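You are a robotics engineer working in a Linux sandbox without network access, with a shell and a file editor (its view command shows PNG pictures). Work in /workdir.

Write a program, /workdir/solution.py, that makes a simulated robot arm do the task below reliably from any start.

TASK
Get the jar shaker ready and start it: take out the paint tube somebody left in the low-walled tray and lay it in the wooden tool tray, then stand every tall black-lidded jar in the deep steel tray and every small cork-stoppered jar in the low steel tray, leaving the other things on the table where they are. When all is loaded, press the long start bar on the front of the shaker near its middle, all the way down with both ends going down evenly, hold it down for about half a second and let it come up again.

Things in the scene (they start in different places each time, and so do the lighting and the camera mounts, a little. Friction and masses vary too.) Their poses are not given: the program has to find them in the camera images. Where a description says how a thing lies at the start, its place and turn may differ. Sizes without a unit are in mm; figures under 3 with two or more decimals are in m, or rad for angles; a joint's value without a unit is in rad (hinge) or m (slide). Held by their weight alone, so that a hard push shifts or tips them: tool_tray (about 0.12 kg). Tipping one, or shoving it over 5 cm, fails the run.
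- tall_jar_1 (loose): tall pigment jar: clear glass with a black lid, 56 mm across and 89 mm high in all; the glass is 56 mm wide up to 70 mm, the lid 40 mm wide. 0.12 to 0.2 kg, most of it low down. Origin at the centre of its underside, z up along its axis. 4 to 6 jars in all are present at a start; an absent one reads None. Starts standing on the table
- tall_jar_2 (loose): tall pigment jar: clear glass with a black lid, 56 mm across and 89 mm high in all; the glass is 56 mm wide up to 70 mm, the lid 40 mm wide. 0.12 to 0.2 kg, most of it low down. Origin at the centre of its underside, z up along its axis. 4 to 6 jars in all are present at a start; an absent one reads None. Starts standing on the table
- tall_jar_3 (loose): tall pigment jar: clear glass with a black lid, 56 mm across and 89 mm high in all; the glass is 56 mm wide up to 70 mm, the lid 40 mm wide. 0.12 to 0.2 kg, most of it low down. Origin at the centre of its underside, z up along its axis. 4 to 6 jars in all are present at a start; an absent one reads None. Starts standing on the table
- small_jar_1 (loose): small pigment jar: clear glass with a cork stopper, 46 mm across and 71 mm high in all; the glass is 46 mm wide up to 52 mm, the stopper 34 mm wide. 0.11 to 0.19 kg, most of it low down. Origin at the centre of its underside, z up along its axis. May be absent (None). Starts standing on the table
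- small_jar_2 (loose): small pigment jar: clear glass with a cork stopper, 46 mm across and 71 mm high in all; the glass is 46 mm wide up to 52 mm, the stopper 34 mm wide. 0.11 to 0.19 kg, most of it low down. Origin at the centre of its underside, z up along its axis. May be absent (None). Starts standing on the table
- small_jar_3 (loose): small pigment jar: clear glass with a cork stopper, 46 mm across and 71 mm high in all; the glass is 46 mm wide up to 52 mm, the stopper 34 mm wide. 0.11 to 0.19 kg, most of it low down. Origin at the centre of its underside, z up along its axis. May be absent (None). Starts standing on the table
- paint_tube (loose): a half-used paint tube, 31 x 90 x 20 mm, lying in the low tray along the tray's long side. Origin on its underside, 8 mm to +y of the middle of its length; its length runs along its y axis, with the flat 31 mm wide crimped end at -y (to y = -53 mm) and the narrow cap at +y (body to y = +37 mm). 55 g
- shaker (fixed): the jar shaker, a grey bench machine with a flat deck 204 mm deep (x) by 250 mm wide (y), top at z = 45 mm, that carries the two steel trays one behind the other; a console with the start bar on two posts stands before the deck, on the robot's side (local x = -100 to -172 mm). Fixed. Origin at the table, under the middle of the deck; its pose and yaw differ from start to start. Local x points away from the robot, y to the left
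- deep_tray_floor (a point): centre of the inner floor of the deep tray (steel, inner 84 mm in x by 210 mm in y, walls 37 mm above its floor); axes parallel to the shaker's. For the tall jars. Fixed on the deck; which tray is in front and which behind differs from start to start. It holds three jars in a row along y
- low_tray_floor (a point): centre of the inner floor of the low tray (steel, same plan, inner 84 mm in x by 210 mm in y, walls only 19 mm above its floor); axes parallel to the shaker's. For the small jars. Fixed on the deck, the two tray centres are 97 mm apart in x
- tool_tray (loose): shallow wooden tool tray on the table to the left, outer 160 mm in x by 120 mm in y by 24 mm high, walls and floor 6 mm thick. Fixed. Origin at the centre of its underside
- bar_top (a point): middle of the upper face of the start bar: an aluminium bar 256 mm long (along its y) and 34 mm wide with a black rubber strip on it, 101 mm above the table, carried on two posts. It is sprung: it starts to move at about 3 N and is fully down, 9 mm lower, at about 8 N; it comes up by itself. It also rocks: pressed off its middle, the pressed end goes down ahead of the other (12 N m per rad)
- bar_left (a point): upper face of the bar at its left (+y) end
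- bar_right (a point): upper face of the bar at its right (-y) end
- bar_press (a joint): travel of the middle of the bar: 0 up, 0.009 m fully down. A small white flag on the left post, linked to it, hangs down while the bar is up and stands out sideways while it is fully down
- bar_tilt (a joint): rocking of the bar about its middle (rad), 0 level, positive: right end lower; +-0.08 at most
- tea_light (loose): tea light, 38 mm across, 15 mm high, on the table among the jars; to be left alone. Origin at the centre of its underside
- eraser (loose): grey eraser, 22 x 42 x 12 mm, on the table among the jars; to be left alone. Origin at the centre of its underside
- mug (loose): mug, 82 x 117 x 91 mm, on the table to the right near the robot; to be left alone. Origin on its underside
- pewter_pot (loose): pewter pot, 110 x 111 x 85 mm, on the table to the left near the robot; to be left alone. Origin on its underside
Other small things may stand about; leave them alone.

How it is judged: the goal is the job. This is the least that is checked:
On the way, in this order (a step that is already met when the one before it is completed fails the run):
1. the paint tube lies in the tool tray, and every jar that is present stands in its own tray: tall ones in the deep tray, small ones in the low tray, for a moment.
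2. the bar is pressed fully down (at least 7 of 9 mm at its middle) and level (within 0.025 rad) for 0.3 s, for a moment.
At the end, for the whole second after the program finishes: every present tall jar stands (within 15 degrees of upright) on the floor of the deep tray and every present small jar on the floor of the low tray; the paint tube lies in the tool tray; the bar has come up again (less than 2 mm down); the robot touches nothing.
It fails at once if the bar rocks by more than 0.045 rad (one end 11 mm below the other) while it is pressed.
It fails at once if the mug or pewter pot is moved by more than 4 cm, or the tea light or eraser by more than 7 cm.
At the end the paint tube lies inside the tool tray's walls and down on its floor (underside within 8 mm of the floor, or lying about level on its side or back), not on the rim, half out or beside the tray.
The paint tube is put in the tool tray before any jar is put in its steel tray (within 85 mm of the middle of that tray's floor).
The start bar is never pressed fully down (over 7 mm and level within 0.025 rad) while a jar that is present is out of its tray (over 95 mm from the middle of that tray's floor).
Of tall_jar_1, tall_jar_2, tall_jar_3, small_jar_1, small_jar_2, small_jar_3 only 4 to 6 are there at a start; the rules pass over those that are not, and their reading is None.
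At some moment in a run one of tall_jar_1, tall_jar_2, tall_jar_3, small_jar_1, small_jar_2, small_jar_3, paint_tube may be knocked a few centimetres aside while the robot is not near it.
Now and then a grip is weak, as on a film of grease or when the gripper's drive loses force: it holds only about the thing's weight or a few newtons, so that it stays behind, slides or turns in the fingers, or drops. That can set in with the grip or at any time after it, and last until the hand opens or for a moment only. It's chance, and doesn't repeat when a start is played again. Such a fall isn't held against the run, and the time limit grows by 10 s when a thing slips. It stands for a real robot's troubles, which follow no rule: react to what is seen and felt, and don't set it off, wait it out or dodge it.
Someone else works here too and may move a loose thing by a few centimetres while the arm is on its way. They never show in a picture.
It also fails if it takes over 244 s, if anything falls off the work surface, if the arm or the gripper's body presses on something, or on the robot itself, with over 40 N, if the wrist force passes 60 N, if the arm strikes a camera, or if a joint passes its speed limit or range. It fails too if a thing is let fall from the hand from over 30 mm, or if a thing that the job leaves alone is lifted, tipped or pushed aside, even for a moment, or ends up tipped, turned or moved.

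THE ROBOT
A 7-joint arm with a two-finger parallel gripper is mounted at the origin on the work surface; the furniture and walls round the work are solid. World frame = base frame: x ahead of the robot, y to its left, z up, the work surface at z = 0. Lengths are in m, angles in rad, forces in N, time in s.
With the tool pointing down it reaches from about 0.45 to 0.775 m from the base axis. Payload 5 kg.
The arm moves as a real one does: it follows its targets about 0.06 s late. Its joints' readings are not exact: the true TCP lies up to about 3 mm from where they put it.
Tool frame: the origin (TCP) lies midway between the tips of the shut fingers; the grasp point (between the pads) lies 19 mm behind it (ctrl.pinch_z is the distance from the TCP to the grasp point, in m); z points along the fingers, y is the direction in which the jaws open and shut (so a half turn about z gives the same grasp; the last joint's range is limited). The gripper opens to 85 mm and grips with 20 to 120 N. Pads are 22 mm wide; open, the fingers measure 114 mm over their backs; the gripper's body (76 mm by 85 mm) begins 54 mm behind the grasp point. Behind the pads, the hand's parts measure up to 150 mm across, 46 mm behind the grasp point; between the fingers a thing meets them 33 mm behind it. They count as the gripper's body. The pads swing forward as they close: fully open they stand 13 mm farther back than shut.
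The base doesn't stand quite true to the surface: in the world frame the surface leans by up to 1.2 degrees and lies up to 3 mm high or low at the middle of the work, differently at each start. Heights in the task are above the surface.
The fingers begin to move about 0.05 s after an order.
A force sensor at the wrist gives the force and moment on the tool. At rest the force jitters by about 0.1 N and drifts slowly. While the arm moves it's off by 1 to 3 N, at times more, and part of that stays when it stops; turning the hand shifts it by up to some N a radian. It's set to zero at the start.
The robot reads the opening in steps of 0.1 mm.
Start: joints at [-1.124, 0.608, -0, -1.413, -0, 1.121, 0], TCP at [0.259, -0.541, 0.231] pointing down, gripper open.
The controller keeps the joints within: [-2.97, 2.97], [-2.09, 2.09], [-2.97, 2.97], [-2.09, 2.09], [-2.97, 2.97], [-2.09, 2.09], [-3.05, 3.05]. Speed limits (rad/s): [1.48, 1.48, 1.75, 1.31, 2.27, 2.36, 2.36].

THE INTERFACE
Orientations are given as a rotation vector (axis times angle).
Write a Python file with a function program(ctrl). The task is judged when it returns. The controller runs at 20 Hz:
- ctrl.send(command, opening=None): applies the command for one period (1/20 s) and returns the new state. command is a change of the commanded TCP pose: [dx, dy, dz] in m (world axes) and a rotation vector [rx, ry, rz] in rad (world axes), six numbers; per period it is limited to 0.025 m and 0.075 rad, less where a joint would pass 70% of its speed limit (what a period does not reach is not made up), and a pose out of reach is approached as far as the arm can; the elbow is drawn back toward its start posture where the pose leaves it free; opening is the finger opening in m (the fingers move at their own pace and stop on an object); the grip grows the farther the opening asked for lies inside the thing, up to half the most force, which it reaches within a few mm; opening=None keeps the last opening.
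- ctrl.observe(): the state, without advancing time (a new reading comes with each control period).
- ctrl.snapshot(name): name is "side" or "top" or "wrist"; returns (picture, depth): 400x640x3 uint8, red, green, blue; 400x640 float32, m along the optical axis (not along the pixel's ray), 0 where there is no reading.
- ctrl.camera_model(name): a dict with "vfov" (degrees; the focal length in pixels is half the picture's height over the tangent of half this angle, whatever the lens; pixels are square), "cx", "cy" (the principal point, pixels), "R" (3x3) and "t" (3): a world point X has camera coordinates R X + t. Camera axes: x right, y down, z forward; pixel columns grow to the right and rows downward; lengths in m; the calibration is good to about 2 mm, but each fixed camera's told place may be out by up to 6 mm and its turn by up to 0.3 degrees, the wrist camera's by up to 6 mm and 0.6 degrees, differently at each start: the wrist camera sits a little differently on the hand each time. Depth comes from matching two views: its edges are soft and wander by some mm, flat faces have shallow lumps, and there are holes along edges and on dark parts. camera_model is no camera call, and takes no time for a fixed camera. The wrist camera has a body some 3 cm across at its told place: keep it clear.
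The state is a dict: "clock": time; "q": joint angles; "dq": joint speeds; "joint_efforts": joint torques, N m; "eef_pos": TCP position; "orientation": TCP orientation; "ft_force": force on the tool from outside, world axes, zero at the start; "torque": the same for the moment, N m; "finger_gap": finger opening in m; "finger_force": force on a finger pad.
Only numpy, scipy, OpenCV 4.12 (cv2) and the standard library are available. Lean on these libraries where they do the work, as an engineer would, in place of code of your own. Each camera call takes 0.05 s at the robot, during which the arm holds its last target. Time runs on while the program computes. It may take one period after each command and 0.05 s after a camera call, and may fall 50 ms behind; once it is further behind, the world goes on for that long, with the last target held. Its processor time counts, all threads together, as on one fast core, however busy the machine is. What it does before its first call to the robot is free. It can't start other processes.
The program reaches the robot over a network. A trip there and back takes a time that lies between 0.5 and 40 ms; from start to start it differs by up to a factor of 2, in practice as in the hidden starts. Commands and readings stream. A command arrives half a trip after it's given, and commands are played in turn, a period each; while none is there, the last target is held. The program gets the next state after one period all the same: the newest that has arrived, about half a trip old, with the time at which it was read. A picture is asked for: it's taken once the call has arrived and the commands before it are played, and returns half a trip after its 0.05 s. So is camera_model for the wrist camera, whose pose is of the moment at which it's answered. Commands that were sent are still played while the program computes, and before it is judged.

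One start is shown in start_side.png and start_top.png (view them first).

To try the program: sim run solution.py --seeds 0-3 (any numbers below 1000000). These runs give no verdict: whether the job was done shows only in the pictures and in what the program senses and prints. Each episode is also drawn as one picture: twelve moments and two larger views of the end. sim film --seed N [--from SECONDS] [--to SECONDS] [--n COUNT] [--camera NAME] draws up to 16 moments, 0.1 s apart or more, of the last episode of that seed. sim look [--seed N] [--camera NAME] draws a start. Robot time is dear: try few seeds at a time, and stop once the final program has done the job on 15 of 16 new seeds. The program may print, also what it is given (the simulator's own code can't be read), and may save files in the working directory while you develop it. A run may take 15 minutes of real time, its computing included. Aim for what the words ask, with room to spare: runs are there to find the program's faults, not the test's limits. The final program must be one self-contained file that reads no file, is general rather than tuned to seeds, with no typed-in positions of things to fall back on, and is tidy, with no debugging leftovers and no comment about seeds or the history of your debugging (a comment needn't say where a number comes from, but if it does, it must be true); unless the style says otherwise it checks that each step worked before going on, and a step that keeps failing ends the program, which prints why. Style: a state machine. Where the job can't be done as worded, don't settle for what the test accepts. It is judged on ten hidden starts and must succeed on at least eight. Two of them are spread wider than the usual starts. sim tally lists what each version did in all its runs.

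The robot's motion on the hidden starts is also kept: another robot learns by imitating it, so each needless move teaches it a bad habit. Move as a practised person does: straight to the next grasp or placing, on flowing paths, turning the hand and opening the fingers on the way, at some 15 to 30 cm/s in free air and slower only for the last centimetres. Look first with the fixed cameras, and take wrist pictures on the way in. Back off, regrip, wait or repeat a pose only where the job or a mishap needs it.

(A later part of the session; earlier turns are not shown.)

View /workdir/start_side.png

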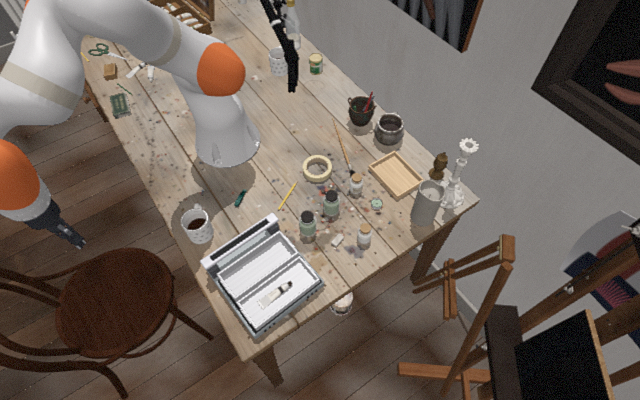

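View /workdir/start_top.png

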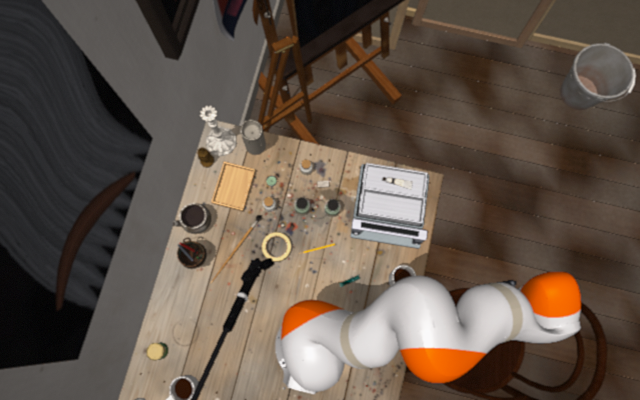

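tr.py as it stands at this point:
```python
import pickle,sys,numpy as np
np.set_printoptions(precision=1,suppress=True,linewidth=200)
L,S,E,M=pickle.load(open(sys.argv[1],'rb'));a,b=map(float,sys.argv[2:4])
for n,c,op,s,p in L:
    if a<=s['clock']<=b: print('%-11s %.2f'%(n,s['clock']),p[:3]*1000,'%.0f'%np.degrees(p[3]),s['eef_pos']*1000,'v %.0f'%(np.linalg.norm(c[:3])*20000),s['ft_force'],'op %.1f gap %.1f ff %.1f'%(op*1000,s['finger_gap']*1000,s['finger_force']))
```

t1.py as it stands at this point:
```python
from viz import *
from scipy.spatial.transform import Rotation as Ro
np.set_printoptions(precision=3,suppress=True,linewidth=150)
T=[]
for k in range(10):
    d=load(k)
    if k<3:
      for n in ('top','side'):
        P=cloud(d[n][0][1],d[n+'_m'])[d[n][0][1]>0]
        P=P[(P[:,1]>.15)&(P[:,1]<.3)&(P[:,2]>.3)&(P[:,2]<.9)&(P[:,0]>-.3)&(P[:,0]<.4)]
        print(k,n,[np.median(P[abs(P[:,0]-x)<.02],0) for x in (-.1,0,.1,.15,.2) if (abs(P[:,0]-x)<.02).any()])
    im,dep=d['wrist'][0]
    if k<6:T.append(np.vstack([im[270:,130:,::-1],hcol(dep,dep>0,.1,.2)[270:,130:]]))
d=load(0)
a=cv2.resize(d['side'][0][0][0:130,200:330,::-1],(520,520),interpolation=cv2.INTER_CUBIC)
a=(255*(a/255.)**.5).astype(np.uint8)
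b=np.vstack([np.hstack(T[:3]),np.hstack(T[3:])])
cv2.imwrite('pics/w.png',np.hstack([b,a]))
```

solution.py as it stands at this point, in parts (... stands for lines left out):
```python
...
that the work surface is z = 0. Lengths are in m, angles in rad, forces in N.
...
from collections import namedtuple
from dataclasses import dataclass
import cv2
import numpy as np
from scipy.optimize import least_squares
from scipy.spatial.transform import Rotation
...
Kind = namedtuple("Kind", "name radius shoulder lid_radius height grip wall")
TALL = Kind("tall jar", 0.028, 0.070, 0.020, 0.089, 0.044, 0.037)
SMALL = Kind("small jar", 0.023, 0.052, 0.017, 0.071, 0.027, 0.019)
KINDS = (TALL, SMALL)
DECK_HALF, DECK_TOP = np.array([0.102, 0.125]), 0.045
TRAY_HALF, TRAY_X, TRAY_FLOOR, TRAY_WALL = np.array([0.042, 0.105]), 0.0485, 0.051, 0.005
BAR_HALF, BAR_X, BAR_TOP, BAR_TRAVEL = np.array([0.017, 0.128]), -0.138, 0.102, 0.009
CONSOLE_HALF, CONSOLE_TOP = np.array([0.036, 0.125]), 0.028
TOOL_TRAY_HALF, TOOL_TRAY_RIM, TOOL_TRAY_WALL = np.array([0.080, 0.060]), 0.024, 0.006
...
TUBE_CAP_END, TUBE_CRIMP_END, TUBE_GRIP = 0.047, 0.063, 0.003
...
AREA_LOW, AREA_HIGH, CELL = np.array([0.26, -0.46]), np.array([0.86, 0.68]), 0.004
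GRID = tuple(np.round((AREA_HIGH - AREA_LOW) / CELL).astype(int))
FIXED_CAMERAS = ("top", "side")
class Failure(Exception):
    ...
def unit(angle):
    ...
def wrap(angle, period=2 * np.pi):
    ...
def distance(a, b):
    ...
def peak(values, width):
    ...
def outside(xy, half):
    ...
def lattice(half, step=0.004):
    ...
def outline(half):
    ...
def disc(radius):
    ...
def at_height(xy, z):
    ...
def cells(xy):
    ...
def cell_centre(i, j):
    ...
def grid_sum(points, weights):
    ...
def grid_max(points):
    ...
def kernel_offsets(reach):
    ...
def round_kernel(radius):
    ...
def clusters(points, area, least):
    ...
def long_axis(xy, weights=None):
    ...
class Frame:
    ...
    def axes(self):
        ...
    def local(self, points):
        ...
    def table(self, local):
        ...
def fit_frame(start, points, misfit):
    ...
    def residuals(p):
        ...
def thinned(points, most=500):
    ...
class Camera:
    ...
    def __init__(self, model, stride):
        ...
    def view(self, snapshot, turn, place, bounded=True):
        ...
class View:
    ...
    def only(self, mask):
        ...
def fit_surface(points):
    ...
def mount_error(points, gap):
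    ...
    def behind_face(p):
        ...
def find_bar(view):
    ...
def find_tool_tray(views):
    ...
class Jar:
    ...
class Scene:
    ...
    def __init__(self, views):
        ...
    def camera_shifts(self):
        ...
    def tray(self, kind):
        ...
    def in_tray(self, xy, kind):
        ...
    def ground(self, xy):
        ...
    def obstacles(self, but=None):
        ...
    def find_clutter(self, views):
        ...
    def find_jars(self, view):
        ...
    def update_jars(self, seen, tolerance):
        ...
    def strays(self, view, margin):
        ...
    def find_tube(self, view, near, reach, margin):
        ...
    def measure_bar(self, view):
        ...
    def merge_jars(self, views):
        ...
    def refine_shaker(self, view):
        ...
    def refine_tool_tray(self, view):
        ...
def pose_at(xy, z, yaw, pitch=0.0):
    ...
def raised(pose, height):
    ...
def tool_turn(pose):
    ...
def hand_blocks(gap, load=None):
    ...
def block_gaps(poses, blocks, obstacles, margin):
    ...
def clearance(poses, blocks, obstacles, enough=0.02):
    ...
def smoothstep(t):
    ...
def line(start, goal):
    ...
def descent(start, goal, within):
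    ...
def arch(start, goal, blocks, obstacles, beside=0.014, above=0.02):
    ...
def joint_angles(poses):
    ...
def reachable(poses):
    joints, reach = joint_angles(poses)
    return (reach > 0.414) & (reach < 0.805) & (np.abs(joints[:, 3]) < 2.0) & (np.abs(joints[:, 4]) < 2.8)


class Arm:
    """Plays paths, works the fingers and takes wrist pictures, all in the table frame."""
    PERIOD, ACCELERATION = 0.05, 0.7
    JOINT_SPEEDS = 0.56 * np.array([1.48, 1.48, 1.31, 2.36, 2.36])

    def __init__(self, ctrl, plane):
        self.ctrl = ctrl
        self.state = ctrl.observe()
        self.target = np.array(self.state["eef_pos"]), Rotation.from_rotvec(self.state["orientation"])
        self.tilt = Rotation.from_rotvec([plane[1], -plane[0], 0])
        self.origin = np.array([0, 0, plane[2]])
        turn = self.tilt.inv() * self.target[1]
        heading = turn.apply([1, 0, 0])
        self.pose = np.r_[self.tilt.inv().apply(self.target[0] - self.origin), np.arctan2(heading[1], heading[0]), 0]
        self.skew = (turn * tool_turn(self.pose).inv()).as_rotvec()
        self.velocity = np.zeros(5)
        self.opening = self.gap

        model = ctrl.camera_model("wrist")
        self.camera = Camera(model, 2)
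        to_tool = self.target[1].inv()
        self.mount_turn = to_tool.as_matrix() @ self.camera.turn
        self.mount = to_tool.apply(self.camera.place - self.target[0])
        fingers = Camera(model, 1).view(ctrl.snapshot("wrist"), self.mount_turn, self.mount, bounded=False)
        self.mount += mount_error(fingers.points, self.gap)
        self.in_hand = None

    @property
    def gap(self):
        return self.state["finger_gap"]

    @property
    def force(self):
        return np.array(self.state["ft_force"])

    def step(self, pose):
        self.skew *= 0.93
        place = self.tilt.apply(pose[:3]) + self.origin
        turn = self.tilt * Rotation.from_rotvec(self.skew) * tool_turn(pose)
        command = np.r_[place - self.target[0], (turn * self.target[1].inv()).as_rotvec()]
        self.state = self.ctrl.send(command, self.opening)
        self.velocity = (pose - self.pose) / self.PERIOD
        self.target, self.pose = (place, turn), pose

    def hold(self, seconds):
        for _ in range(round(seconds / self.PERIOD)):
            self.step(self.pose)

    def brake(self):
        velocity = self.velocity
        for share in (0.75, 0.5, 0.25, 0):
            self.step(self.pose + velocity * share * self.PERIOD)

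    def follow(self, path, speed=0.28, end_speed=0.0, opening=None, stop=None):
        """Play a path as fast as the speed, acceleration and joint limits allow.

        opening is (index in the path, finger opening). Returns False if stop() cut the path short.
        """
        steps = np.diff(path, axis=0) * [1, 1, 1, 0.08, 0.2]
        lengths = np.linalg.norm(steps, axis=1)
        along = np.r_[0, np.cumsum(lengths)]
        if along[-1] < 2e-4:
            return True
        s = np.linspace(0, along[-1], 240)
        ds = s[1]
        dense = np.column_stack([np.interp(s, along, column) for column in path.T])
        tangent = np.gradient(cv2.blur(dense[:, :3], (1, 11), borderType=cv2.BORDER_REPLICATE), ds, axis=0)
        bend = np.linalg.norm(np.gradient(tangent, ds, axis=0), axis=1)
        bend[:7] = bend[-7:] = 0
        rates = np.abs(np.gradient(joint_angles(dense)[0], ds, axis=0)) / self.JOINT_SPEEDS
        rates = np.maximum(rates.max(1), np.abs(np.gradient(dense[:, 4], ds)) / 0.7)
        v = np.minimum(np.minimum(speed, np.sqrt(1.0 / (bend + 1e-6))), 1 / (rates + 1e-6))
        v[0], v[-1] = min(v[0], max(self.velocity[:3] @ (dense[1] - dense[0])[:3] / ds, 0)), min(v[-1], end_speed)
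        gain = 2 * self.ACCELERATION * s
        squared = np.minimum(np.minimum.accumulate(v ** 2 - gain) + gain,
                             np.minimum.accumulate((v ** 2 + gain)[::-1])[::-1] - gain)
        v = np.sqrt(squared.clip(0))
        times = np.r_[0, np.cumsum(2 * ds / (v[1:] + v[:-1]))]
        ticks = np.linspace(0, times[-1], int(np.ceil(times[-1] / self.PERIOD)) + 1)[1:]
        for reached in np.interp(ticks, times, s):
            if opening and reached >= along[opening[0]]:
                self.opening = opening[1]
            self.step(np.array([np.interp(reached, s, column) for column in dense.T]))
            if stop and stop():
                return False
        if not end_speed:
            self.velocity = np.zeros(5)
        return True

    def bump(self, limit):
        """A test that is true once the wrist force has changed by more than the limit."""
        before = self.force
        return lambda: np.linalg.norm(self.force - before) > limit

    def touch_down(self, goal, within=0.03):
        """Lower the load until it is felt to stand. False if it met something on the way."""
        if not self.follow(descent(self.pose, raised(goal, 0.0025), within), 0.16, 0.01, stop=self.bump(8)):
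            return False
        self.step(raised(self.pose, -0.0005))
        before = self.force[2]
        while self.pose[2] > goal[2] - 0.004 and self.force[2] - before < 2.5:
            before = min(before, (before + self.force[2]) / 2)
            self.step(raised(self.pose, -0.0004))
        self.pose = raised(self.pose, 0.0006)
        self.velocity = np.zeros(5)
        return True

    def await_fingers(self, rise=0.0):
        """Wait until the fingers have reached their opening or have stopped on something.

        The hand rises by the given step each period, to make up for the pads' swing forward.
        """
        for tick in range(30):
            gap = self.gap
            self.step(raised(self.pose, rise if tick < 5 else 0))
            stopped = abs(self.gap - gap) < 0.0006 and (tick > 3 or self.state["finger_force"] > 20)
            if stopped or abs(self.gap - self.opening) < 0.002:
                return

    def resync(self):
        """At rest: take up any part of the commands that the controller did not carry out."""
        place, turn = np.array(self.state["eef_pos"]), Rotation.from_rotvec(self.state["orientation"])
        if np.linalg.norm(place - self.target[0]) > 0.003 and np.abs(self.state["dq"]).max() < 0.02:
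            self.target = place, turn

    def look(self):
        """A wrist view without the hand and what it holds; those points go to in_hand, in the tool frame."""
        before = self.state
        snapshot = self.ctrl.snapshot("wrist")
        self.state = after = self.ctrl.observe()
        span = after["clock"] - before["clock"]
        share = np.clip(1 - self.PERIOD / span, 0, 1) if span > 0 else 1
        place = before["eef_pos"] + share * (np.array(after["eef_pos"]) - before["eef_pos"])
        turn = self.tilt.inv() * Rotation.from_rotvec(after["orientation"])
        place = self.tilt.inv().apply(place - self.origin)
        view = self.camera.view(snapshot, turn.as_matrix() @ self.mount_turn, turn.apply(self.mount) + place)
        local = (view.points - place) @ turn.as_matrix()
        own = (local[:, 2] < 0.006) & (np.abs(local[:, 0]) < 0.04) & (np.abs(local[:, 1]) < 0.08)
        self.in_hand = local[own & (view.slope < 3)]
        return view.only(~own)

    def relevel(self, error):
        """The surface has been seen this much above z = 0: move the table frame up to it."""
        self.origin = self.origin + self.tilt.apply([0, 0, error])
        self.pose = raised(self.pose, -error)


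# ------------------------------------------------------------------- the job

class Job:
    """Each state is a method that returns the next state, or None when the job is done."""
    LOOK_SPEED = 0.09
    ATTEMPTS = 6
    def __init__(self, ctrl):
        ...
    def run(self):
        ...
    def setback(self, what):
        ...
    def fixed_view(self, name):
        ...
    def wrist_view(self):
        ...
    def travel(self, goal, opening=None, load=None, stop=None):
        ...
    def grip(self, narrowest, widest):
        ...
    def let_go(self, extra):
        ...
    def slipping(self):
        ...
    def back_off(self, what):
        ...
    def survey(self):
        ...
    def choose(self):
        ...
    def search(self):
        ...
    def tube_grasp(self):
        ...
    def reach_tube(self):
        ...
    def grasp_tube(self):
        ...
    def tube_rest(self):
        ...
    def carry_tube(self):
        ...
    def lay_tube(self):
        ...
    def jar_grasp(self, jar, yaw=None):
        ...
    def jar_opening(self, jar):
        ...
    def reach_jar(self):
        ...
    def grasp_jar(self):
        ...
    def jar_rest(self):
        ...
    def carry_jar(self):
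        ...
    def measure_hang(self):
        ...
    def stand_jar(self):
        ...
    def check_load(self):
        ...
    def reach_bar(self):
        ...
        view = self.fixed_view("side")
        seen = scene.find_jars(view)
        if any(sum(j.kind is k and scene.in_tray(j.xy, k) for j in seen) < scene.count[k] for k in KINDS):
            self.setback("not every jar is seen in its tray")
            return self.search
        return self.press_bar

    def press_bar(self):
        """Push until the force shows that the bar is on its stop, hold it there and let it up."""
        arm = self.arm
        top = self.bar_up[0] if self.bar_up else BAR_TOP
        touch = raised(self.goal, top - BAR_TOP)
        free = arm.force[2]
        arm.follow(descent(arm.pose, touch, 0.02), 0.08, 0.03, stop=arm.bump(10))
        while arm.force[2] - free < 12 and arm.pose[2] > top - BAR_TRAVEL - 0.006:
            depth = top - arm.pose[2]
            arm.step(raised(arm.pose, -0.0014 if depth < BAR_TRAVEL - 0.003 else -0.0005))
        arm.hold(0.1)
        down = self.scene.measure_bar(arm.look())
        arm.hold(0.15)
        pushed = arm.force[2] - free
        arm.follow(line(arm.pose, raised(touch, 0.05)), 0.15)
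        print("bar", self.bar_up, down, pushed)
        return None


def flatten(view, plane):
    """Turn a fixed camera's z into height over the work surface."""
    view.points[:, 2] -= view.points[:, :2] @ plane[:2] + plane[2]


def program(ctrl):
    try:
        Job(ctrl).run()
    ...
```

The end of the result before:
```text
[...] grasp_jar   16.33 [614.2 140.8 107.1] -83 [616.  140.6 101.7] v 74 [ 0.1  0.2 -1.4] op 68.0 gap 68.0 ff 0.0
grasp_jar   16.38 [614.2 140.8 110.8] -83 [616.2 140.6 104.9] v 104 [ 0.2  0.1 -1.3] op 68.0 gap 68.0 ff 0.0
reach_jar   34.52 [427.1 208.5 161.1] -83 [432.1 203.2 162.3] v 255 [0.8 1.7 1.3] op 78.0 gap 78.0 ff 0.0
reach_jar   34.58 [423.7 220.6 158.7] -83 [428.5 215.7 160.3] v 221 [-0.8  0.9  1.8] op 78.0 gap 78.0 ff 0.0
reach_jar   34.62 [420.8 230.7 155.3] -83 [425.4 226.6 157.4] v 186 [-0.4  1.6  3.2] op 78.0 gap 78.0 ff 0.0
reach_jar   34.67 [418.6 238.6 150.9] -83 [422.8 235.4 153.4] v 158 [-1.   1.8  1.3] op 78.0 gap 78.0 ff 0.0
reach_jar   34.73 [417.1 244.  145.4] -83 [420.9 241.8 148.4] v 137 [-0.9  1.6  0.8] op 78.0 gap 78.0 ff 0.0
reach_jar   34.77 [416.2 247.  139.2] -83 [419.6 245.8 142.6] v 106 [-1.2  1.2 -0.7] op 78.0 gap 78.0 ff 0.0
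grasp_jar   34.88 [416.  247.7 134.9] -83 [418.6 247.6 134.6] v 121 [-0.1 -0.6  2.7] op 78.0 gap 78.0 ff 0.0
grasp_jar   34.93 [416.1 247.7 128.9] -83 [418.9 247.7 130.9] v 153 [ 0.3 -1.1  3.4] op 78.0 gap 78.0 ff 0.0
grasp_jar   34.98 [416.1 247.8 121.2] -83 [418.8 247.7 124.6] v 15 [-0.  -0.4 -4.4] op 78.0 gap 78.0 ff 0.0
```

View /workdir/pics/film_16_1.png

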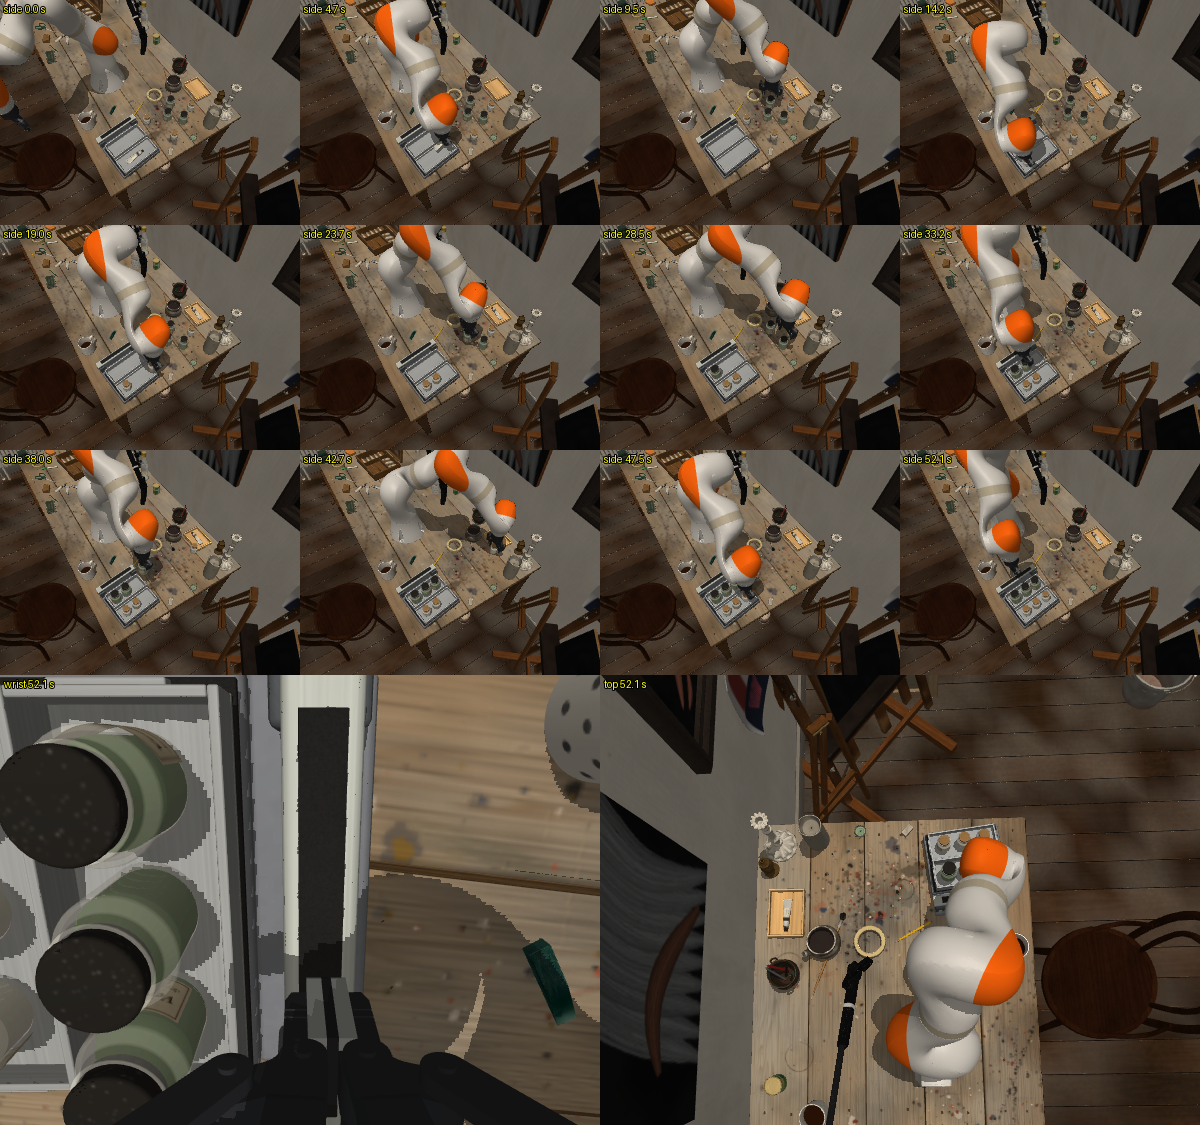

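```bash
cd /workdir; cat > ed.py <<'E'
s=open('solution.py').read()
def rep(a,b):
    global s
    assert s.count(a)==1,(s.count(a),a)
    s=s.replace(a,b)
def between(a,b,new):
    global s
    i=s.index(a);j=s.index(b,i);s=s[:i]+new+s[j:]
def done():
    open('solution.py','w').write(s); open('dev.py','w').write(s+open('wrap.py').read())
E
python3 - <<'E'
exec(open('ed.py').read())
rep("""        self.velocity = (pose - self.pose) / self.PERIOD
""","""        self.usual_force += 0.1 * (self.force - self.usual_force)
        self.velocity = (pose - self.pose) / self.PERIOD
""")
rep("""        self.opening = self.gap
""","""        self.usual_force = self.force
        self.opening = self.gap
""")
between("    def bump(self, limit):","    def touch_down",'''    def bump(self, limit=10):
        """A test that is true once the wrist force is off its recent level by more than the limit."""
        return lambda: np.linalg.norm(self.force - self.usual_force) > limit

''')
s=s.replace("bump(8)","bump()").replace("bump(10)","bump()")
rep("LOOK_SPEED = 0.09","LOOK_SPEED = 0.065")
rep("""        span = after["clock"]""","""        self.velocity = self.velocity / 2
        span = after["clock"]""")
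between("    def press_bar(self):","\n\ndef flatten",'''    def press_bar(self):
        """Push the bar onto its stop, hold it there and let it up. The stop is hard: it is met at a creep."""
        arm = self.arm
        top = self.bar_up[0] if self.bar_up else BAR_TOP
        arm.follow(descent(arm.pose, raised(self.goal, top - BAR_TOP + 0.001), 0.02), 0.1, 0.016, stop=arm.bump())
        free = arm.usual_force[2]
        touch = arm.height()
        while arm.force[2] - free < 2 and arm.state["finger_force"] < 0.5 and arm.height() > top - 0.003:
            touch = arm.height()
            arm.step(raised(arm.pose, -0.0008))
        while arm.force[2] - free < self.PRESS_FORCE and arm.pose[2] > touch - BAR_TRAVEL - 0.005:
            left = arm.pose[2] - (touch - BAR_TRAVEL + 0.0003)
            arm.step(raised(arm.pose, -np.clip(0.7 * left, 0.00015, 0.0015)))
        arm.step(raised(arm.pose, 0.00018))
        down = self.scene.measure_bar(arm.look())
        for _ in range(6):
            arm.step(raised(arm.pose, np.clip(4e-6 * (arm.force[2] - free - self.PRESS_FORCE), -1e-4, 1e-4)))
        pushed = arm.force[2] - free
        arm.follow(line(arm.pose, raised(self.goal, 0.05)), 0.15)
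        print("bar", np.round(self.bar_up, 4), np.round(down, 4), round(pushed, 1), round(top - touch, 4))
        return None
''')
rep("    ATTEMPTS = 6","    PRESS_FORCE = 12\n    ATTEMPTS = 6")
rep("    def step(self, pose):",'''    def height(self):
        """The TCP's height as read from the joints; it trails the commanded one."""
        return self.tilt.inv().apply(self.state["eef_pos"] - self.origin)[2]

    def step(self, pose):''')
done()
E
cat >> wrap.py <<'E'
        if job.scene and job.arm:
            sc=job.scene; seen=sc.find_jars(job.fixed_view('side'))
            print('end:',[(j.kind.name[0],*(sc.tray(j.kind).local(j.xy)*1000).round().astype(int).tolist()) for j in seen])
E
cat solution.py wrap.py > dev.py; sim run dev.py --seeds 2-5
```

```text
seed 2: ran (38.18 s, 0.21 s of it while the program computed)
  peaks (forces smoothed over 0.04 s; joint_speed as a share of its limit): {'wrist_N': 19.75, 'joint_speed': 0.56}; upsets: ['tall_jar_2 was moved 19 mm at 5.0 s']
  printed:
    found 2 tall and 2 small jars
    bar [0.1026 0.0003] [0.0931 0.0004] 12.3 0.0011
    data/r_22494335.pkl clean, 29 states
    end: [('t', 3, -44), ('t', 5, 46), ('s', 4, -42), ('s', 4, 42)]
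seed 3: ran (39.49 s, 0.21 s of it while the program computed)
  peaks (forces smoothed over 0.04 s; joint_speed as a share of its limit): {'wrist_N': 22.65, 'joint_speed': 0.47}; upsets: ['tall_jar_1 was moved 25 mm at 5.5 s', 'paint_tube knocked at 31.4 s']
  printed:
    found 2 tall and 2 small jars
    bar [0.1031 0.0104] [0.0936 0.0082] 12.5 0.0003
    data/r_22493930.pkl clean, 29 states
    end: [('t', 1, -45), ('t', 2, 46), ('s', 0, -47), ('s', 2, 41)]
seed 4: stopped at 7.22 s: the force at the wrist passed 60 N (7.22 s, 0.21 s of it while the program computed)
  peaks (forces smoothed over 0.04 s; joint_speed as a share of its limit): {'wrist_N': 62.9, 'joint_speed': 0.4}
  printed:
    found 1 tall and 3 small jars
    data/r_22490269.pkl clean, 6 states
seed 5: ran (50.18 s, 0.21 s of it while the program computed)
  peaks (forces smoothed over 0.04 s; joint_speed as a share of its limit): {'wrist_N': 20.86, 'joint_speed': 0.55}
  printed:
    found 3 tall and 3 small jars
    bar [0.1027 0.0009] [ 0.0932 -0.0009] 12.8 0.0011
    data/r_22495654.pkl clean, 39 states
    end: [('t', 3, -65), ('t', 5, 3), ('t', 2, 70), ('s', 2, -65), ('s', 4, 1), ('s', 2, 65)]
seed 2 drawn, picture: /workdir/pics/film_20_2.png
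seed 3 drawn, picture: /workdir/pics/film_20_3.png
seed 4 drawn, picture: /workdir/pics/film_20_4.png
seed 5 drawn, picture: /workdir/pics/film_20_5.png
4 run
```

```bash
cd /workdir; python3 tr.py data/r_22490269.pkl 3.2 3.9;python3 tr.py data/r_22490269.pkl 6.2 7.4; python3 tr.py data/r_22494335.pkl 34.5 37 | cut -c1-130; cat > sn.py <<'E'
import pickle,sys,numpy as np,cv2
L,S,E,M=pickle.load(open(sys.argv[1],'rb'));a,b=map(float,sys.argv[2:4]);cams=sys.argv[4:] or ['wrist']
T=[]
for s in S:
    if a<=s['a']['clock']<=b and s['n'] in cams:
        im=s['im'][...,::-1].copy()
        if s['n']!='wrist': im=cv2.resize(im[100:350,130:530],(640,400),interpolation=cv2.INTER_CUBIC)
        cv2.putText(im,'%s %.1f'%(s['state'],s['a']['clock']),(5,20),0,.6,(0,255,255),2);T.append(im)
T=T[:12]
while len(T)%3:T.append(T[0]*0)
cv2.imwrite('pics/w.png',np.vstack([np.hstack(T[i:i+3]) for i in range(0,len(T),3)]))
E
python3 sn.py data/r_22490269.pkl 1 8
```

View /workdir/pics/w.png

```text
grasp_tube  3.20 [ 532.4 -144.1   79.6] -92 [ 533.5 -144.1   84.7] v 132 [1.7 0.2 0.1] op 44.0 gap 44.0 ff 0.0
grasp_tube  3.25 [ 532.4 -144.1   73. ] -92 [ 533.5 -144.2   78.1] v 131 [ 0.7  1.  -0.8] op 44.0 gap 44.0 ff 0.0
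grasp_tube  3.30 [ 532.4 -144.1   66.5] -92 [ 533.4 -144.1   71.5] v 109 [ 1.2  0.4 -0. ] op 44.0 gap 44.0 ff 0.0
grasp_tube  3.35 [ 532.4 -144.1   61. ] -92 [ 533.2 -144.1   65.7] v 78 [ 1.3  1.1 -0.8] op 44.0 gap 44.0 ff 0.0
grasp_tube  3.40 [ 532.4 -144.1   57.1] -92 [ 533.1 -144.1   61.2] v 47 [ 1.1  0.6 -1.4] op 44.0 gap 44.0 ff 0.0
grasp_tube  3.45 [ 532.4 -144.1   54.8] -92 [ 533.  -144.1   58.1] v 16 [ 1.5 -0.1 -1.5] op 44.0 gap 44.0 ff 0.0
grasp_tube  3.50 [ 532.4 -144.1   54. ] -92 [ 533.  -144.1   56.7] v 0 [ 0.4  0.6 -1. ] op 0.0 gap 44.0 ff 0.0
grasp_tube  3.55 [ 532.4 -144.1   54. ] -92 [ 533.  -144.1   56.4] v 8 [ 0.4  0.5 -0.8] op 0.0 gap 40.4 ff 0.0
grasp_tube  3.60 [ 532.4 -144.1   54.4] -92 [ 533.1 -144.1   56.6] v 8 [ 0.8  0.7 -0.1] op 0.0 gap 33.2 ff 0.0
grasp_tube  3.65 [ 532.4 -144.1   54.8] -92 [ 533.1 -144.1   57.1] v 8 [ 0.4  0.7 -0.7] op 0.0 gap 25.8 ff 0.0
grasp_tube  3.70 [ 532.4 -144.1   55.2] -92 [ 533.2 -144.2   57.6] v 8 [ 0.6  0.5 -0.9] op 0.0 gap 21.5 ff 58.7
grasp_tube  3.75 [ 532.4 -144.1   55.6] -92 [ 533.2 -144.1   57.9] v 8 [ 0.4  0.5 -0.4] op 0.0 gap 21.4 ff 58.6
carry_tube  3.80 [ 532.4 -144.1   56. ] -92 [ 533.2 -144.1   58.4] v 35 [ 0.2  0.4 -1.5] op 0.0 gap 21.4 ff 58.6
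carry_tube  3.85 [ 532.4 -144.1   57.7] -92 [ 533.1 -144.1   59.5] v 52 [-0.1  0.5 -1.3] op 0.0 gap 21.4 ff 58.6
carry_tube  3.90 [ 532.4 -144.1   60.4] -92 [ 533.1 -144.1   61.8] v 93 [-0.4  0.4 -3.2] op 0.0 gap 21.4 ff 58.6
carry_tube  6.20 [434.9 380.2 118.7] -7 [437.6 374.9 123.3] v 250 [0.8 2.4 1. ] op 0.0 gap 18.8 ff 55.2
carry_tube  6.25 [432.6 392.2 115.9] -6 [435.1 387.5 120.9] v 216 [-0.4  2.   0.4] op 0.0 gap 18.8 ff 55.2
carry_tube  6.30 [430.8 402.1 112.1] -6 [433.  398.3 117.5] v 182 [-0.6  1.8  0.9] op 0.0 gap 18.8 ff 55.2
carry_tube  6.35 [429.4 409.6 107. ] -6 [431.4 406.8 113. ] v 149 [-1.5  2.1  0. ] op 0.0 gap 18.8 ff 55.2
carry_tube  6.40 [428.5 414.2 101.3] -6 [430.1 412.6 107.5] v 114 [ 1.   2.2 -0.4] op 0.0 gap 18.8 ff 55.2
carry_tube  6.45 [428.2 416.2  95.9] -6 [429.4 415.6 102. ] v 83 [ 0.2  1.4 -2.4] op 0.0 gap 18.8 ff 55.2
lay_tube    6.57 [428.  416.8  94.3] -6 [429.  416.8  95.4] v 57 [0.6 0.1 0.9] op 0.0 gap 18.8 ff 55.2
lay_tube    6.62 [428.1 416.9  91.4] -6 [429.2 416.9  93.8] v 90 [0.7 0.1 1.6] op 0.0 gap 18.8 ff 55.2
lay_tube    6.67 [428.2 416.9  86.9] -6 [429.4 417.   90.2] v 123 [ 0.8 -0.7  1.3] op 0.0 gap 18.8 ff 55.2
lay_tube    6.72 [428.5 417.1  80.8] -5 [429.6 417.2  84.7] v 151 [0.5 0.2 0.7] op 0.0 gap 18.8 ff 55.2
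lay_tube    6.77 [429.  417.5  73.3] -5 [429.9 417.4  77.8] v 155 [ 0.6  0.2 -1.1] op 0.0 gap 18.8 ff 55.2
lay_tube    6.82 [429.6 417.9  65.6] -4 [430.3 417.8  70.2] v 155 [ 0.7  1.  -1.6] op 0.0 gap 18.8 ff 55.2
lay_tube    6.87 [430.1 418.2  57.9] -3 [430.7 418.1  62.4] v 156 [ 0.8  0.3 -1.3] op 0.0 gap 18.8 ff 55.2
lay_tube    6.92 [430.4 418.5  50.1] -3 [431.  418.4  54.6] v 156 [1.4 1.  0.3] op 0.0 gap 18.8 ff 55.2
lay_tube    6.97 [430.5 418.5  42.3] -3 [431.1 418.5  46.8] v 156 [ 2.5 -0.2 -0.4] op 0.0 gap 18.8 ff 55.2
lay_tube    7.02 [430.5 418.5  34.5] -3 [431.  418.5  39. ] v 154 [ 2.1  0.1 -0.5] op 0.0 gap 18.8 ff 55.2
lay_tube    7.07 [430.5 418.5  26.8] -3 [430.9 418.5  31.3] v 126 [ 0.2 -1.  -1.2] op 0.0 gap 18.8 ff 55.2
lay_tube    7.12 [430.5 418.5  20.5] -3 [430.7 418.5  24.4] v 93 [ 1.1 -0.3 -3.2] op 0.0 gap 18.8 ff 55.2
lay_tube    7.17 [430.5 418.5  15.8] -3 [430.6 418.4  19.1] v 60 [ 0.8 -0.4 -2.5] op 0.0 gap 18.8 ff 55.2
press_bar   34.54 [ 424.3 -146.   129. ] -97 [ 423.9 -148.5  124.5] v 54 [-0.1 -0.1  1.9] op 0.0 gap 0.0 ff 0.0
press_bar   34.59 [ 424.3 -146.   126.3] -97 [ 424.1 -148.5  122.9] v 84 [-0.5  0.5  1.7] op 0.0 gap 0.0 ff 0.0
press_bar   34.64 [ 424.3 -146.   122.1] -97 [ 424.2 -148.4  119.4] v 94 [-0.2 -0.3  0.5] op 0.0 gap 0.0 ff 0.0
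press_bar   34.69 [ 424.3 -146.   117.4] -97 [ 424.1 -148.3  115. ] v 94 [ 0.1 -0.  -1.1] op 0.0 gap 0.0 ff 0.0
press_bar   34.74 [ 424.3 -146.   112.7] -97 [ 424.1 -148.2  110.2] v 90 [-1.2 -0.  -1. ] op 0.0 gap 0.0 ff 0.0
press_bar   34.79 [ 424.3 -146.   108.2] -97 [ 424.1 -148.1  105.7] v 62 [ 0.7 -1.3 -0.3] op 0.0 gap 0.0 ff 0.0
press_bar   34.84 [ 424.3 -146.   105.1] -97 [ 424.  -148.   102.1] v 31 [-0.3 -0.6 -1. ] op 0.0 gap 0.0 ff 0.0
press_bar   34.89 [ 424.3 -146.   103.6] -97 [ 424.  -147.9   99.9] v 16 [-0.5 -0.5 -0.6] op 0.0 gap 0.0 ff 0.0
press_bar   34.94 [ 424.3 -146.   102.8] -97 [ 424.  -148.    98.7] v 16 [-0.5 -0.4 -0.3] op 0.0 gap 0.0 ff 0.0
press_bar   34.99 [ 424.3 -146.   102. ] -97 [ 424.  -148.    97.9] v 16 [-0.6  0.2  0.2] op 0.0 gap 0.0 ff 0.0
press_bar   35.04 [ 424.3 -146.   101.2] -97 [ 424.  -147.9   97.1] v 16 [-0.3 -0.3 -0.4] op 0.0 gap 0.0 ff 0.0
press_bar   35.09 [ 424.3 -146.   100.4] -97 [ 424.1 -147.9   96.4] v 16 [-0.8 -0.5  3.1] op 0.0 gap 0.0 ff 1.6
press_bar   35.14 [ 424.3 -146.    99.6] -97 [ 424.1 -147.9   95.6] v 30 [-1.3 -0.3  3.8] op 0.0 gap 0.0 ff 1.8
press_bar   35.19 [ 424.3 -146.    98.1] -97 [ 424.1 -147.9   94.4] v 30 [-1.3 -0.1  4.7] op 0.0 gap 0.0 ff 2.2
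press_bar   35.24 [ 424.3 -146.    96.6] -97 [ 424.1 -147.9   92.9] v 30 [-0.8 -0.7  5.2] op 0.0 gap 0.0 ff 2.6
press_bar   35.29 [ 424.3 -146.    95.1] -97 [ 424.1 -147.9   91.4] v 30 [-1.5 -0.6  6.2] op 0.0 gap 0.0 ff 3.0
press_bar   35.34 [ 424.3 -146.    93.6] -97 [ 424.1 -147.8   90. ] v 12 [-1.2 -0.9  6. ] op 0.0 gap 0.0 ff 3.4
press_bar   35.39 [ 424.3 -146.    93. ] -97 [ 424.1 -147.8   89. ] v 3 [-1.6 -0.4  6.8] op 0.0 gap 0.0 ff 3.6
press_bar   35.44 [ 424.3 -146.    92.8] -97 [ 424.1 -147.8   88.7] v 3 [-1.5 -0.6  7.4] op 0.0 gap 0.0 ff 3.7
press_bar   35.49 [ 424.3 -146.    92.7] -97 [ 424.1 -147.8   88.5] v 3 [-1.6 -1.   7.4] op 0.0 gap 0.0 ff 3.8
press_bar   35.54 [ 424.3 -146.    92.5] -97 [ 424.1 -147.9   88.4] v 3 [-2.  -1.   7.4] op 0.0 gap 0.0 ff 3.8
press_bar   35.59 [ 424.3 -146.    92.4] -97 [ 424.1 -147.8   88.2] v 3 [-2.1 -1.1  7.6] op 0.0 gap 0.0 ff 3.9
press_bar   35.64 [ 424.3 -146.    92.2] -97 [ 424.1 -147.8   88.1] v 3 [-1.8 -1.1  7.6] op 0.0 gap 0.0 ff 3.9
press_bar   35.69 [ 424.3 -146.    92.1] -97 [ 424.1 -147.9   87.9] v 3 [-1.8 -1.3  7.5] op 0.0 gap 0.0 ff 3.9
press_bar   35.74 [ 424.3 -146.    91.9] -97 [ 424.1 -147.9   87.8] v 3 [-3.6 -1.  16.5] op 0.0 gap 0.0 ff 8.5
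press_bar   35.79 [ 424.3 -146.    91.8] -97 [ 424.1 -147.9   87.8] v 4 [-4.7 -0.7 22.1] op 0.0 gap 0.0 ff 11.2
press_bar   35.91 [ 424.3 -146.    92. ] -97 [ 424.1 -147.9   87.8] v 0 [-3.5 -0.9 13.2] op 0.0 gap 0.0 ff 6.7
press_bar   35.96 [ 424.3 -146.    92. ] -97 [ 424.1 -147.9   87.8] v 0 [-3.4 -1.1 13.4] op 0.0 gap 0.0 ff 6.7
press_bar   36.01 [ 424.3 -146.    92. ] -97 [ 424.1 -147.9   87.8] v 0 [-3.3 -1.  13.1] op 0.0 gap 0.0 ff 6.6
press_bar   36.06 [ 424.3 -146.    92. ] -97 [ 424.1 -147.9   87.8] v 0 [-3.3 -1.  13. ] op 0.0 gap 0.0 ff 6.5
press_bar   36.11 [ 424.3 -146.    92. ] -97 [ 424.1 -147.8   87.8] v 0 [-3.3 -0.4 12.8] op 0.0 gap 0.0 ff 6.5
press_bar   36.16 [ 424.3 -146.    92. ] -97 [ 424.1 -147.8   87.8] v 0 [-3.2 -0.6 12.5] op 0.0 gap 0.0 ff 6.4
press_bar   36.21 [ 424.3 -146.    92. ] -97 [ 424.1 -147.9   87.9] v 16 [-2.4 -1.1  9. ] op 0.0 gap 0.0 ff 4.7
press_bar   36.26 [ 424.3 -146.    92.8] -97 [ 424.1 -147.9   88.4] v 47 [-1.9 -1.3  5.7] op 0.0 gap 0.0 ff 3.7
press_bar   36.31 [ 424.3 -146.    95.1] -97 [ 424.  -147.9   90.1] v 78 [-1.2 -0.9  4.4] op 0.0 gap 0.0 ff 3.1
press_bar   36.36 [ 424.3 -146.    99. ] -97 [ 424.  -147.9   93.3] v 109 [-0.7 -1.4  2.7] op 0.0 gap 0.0 ff 2.0
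press_bar   36.41 [ 424.3 -146.   104.5] -97 [ 424.  -148.    98.1] v 137 [-0.2 -1.  -2.9] op 0.0 gap 0.0 ff 0.0
press_bar   36.46 [ 424.3 -146.   111.4] -97 [ 423.9 -148.   104.3] v 142 [ 0.2 -0.9 -0.8] op 0.0 gap 0.0 ff 0.0
press_bar   36.51 [ 424.3 -146.   118.5] -97 [ 424.  -148.2  111.3] v 142 [-0.7 -0.4 -0.1] op 0.0 gap 0.0 ff 0.0
press_bar   36.56 [ 424.3 -146.   125.5] -97 [ 424.  -148.3  118.4] v 142 [-0.6  1.1  0. ] op 0.0 gap 0.0 ff 0.0
press_bar   36.61 [ 424.3 -146.   132.6] -97 [ 424.  -148.5  125.5] v 137 [ 0.  -0.4  0. ] op 0.0 gap 0.0 ff 0.0
press_bar   36.66 [ 424.3 -146.   139.5] -97 [ 424.  -148.6  132.4] v 109 [-0.2 -0.3  2. ] op 0.0 gap 0.0 ff 0.0
press_bar   36.71 [ 424.3 -146.   145. ] -97 [ 424.1 -148.8  138.4] v 78 [ 0.1 -0.1  1.4] op 0.0 gap 0.0 ff 0.0
press_bar   36.76 [ 424.3 -146.   148.9] -97 [ 424.1 -148.9  143. ] v 47 [-0.6  0.   1.4] op 0.0 gap 0.0 ff 0.0
press_bar   36.81 [ 424.3 -146.   151.2] -97 [ 424.1 -148.9  146. ] v 16 [0.2 0.1 1.6] op 0.0 gap 0.0 ff 0.0
```

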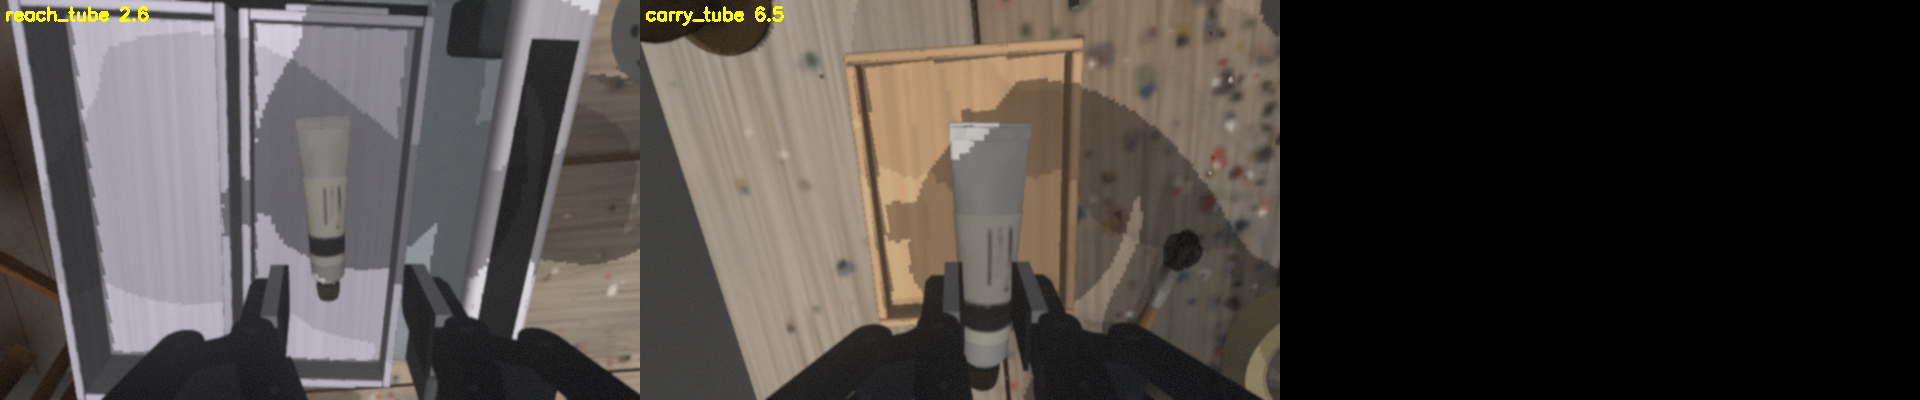

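```bash
cd /workdir; cat > t7.py <<'E'
import sys,pickle,glob
exec(open('solution.py').read())
np.set_printoptions(precision=1,suppress=True,linewidth=200)
for f in sys.argv[1:]:
    L,S,E,M=pickle.load(open(f,'rb'))
    print(f,np.array([s['finger_gap']*1000 for n,c,o,s,p in L if n in('carry_tube','lay_tube')])[::4])
    e=pickle.loads(E[1][2]);mount,mt=e[5],e[6];cam=Camera(M['wrist'],2)
    for s in S:
        if s['n']=='wrist' and s['state'] in('carry_tube',):
            v=cam.view((s['im'],s['dep']),mt,mount,False);P=v.points[v.slope<3]*1000
            P=P[(abs(P[:,1])<5)&(P[:,2]<40)&(P[:,2]>-40)]
            print('  top',[(x,round(float(np.median(P[abs(P[:,0]-x)<2,2])),1)) for x in range(-60,80,10) if (abs(P[:,0]-x)<2).any()],np.percentile(P[:,0],[.5,99.5]))
        if s['n']=='wrist' and s['state'] in('carry_jar',):
            v=cam.view((s['im'],s['dep']),mt,mount,False);P=v.points[v.slope<3]*1000
            P=P[(abs(P[:,1])<8)&(P[:,2]<0)&(P[:,2]>-56)];t=peak(P[abs(P[:,0])<10,2],1.5);Q=P[abs(P[:,2]-t)<3]
            print('  lid',round(t,1),len(Q),np.percentile(Q[:,0],[2,98]),np.polyfit(Q[:,0],Q[:,2],1)[0].round(3),round(s['a']['finger_gap']*1000,1))
E
python3 t7.py data/r_22490269.pkl data/r_22494335.pkl data/r_22493930.pkl data/r_22495654.pkl data/r_22483840.pkl data/r_22481635.pkl
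```

```text
data/r_22490269.pkl [21.4 21.4 21.4 18.8 18.8 18.8 18.8 18.8 18.8 18.8 18.8 18.8 18.8 18.8 18.8 18.8 18.8]
  top [(-40, -6.9), (-30, -9.9), (-20, -10.3), (-10, -9.9), (0, -8.2), (10, -5.9), (20, -3.7), (30, -0.2), (40, 3.4), (50, 6.3), (60, 7.2)] [-43.8  59.7]
data/r_22494335.pkl [21.5 21.5 21.5 21.5 21.5 21.5 21.5 21.5 21.5 21.5 21.5 21.5 21.5 21.5 21.5 21.5 21.5 21.5 21.5 21.5]
  top [(-30, -14.7), (-20, -14.6), (-10, -14.0), (0, -11.6), (10, -9.8), (20, -6.9), (30, -3.0), (40, 0.1), (50, 2.1)] [-33.4  54.6]
  lid -43.7 1118 [-6.1 20.5] 0.024 51.8
  lid -43.5 1062 [-6.3 19.8] 0.021 51.5
  lid -43.1 980 [-6.5 16.2] 0.037 43.3
  lid -43.1 973 [-6.6 16. ] 0.037 43.2
data/r_22493930.pkl [21.7 21.7 21.7 21.7 21.7 21.7 21.7 21.7 21.7 21.7 21.7 21.7 21.7 21.7 21.7 21.7 21.7 21.7 21.7 21.7]
  top [(-30, -15.6), (-20, -15.8), (-10, -14.9), (0, -12.5), (10, -10.6), (20, -7.6), (30, -3.8), (40, -0.4), (50, 2.0)] [-34.5  95.4]
  lid -44.3 1305 [-7.6 20.8] 0.031 50.9
  lid -43.8 1144 [-8.2 16.5] 0.037 43.3
  lid -44.2 1117 [-7.8 16.1] 0.034 43.1
  lid -44.6 1312 [-7.3 20.1] 0.039 53.1
data/r_22495654.pkl [21.7 21.7 21.7 21.7 21.7 21.7 21.7 21.7 21.7 21.7 21.7 21.7 21.7 21.7 21.7 21.7 21.7 21.7 21.7]
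  top [(-40, -12.6), (-30, -15.2), (-20, -15.5), (-10, -14.7), (0, -12.2), (10, -10.4), (20, -7.3), (30, -3.6), (40, -0.2), (50, 1.6)] [-46.   54.3]
  lid -43.4 1257 [-13.3  16.3] 0.017 42.5
  lid -43.8 1501 [-16.5  19.8] 0.014 52.8
  lid -44.1 1412 [-16.3  19.4] 0.007 52.8
  lid -43.7 1458 [-16.4  19.6] 0.018 50.9
  lid -43.3 1257 [-13.5  16.1] 0.015 43.1
  lid -43.4 1265 [-14.2  15.9] 0.014 43.2
data/r_22483840.pkl [21.7 21.7 21.7 21.7 21.7 21.7 21.7 21.7 21.7 21.7 21.7 21.7 21.7 21.7 21.7 21.7 21.7 21.7 21.7 21.7]
  top [(-30, -15.5), (-20, -15.9), (-10, -14.6), (0, -12.4), (10, -10.5), (20, -7.8), (30, -3.7), (40, -0.4), (50, 1.7)] [-33.7  55.1]
  lid -43.5 1090 [-7.3 17.1] 0.031 43.0
  lid -43.9 1062 [-6.9 16.7] 0.033 43.1
  lid -44.4 1131 [-6.1 20. ] 0.033 52.4
  lid -43.7 1186 [-7.1 20. ] 0.026 52.9
  lid -42.8 1176 [-8. 20.] 0.008 51.7
  lid -43.8 1014 [-7.  15.9] 0.029 43.3
  lid -43.8 1029 [-6.8 16.1] 0.038 43.3
data/r_22481635.pkl [21.7 21.7 21.7 21.7 21.7 21.7 21.7 21.7 21.7 21.7 21.7 21.7 21.7 21.7 21.7 21.7 21.7 21.7 21.7]
  top [(-30, -16.0), (-20, -16.3), (-10, -15.4), (0, -12.9), (10, -11.2), (20, -8.4), (30, -4.3), (40, -1.1), (50, 1.2)] [-32.   55.3]
  lid -44.3 1122 [-4.8 20.8] 0.025 51.1
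  lid -44.4 1120 [-4.7 21. ] 0.029 51.1
  lid -45.2 974 [-4.1 19.5] 0.03 52.6
  lid -44.5 960 [-4.9 16.2] 0.034 42.8
  lid -44.5 957 [-4.8 16.1] 0.037 43.0
```

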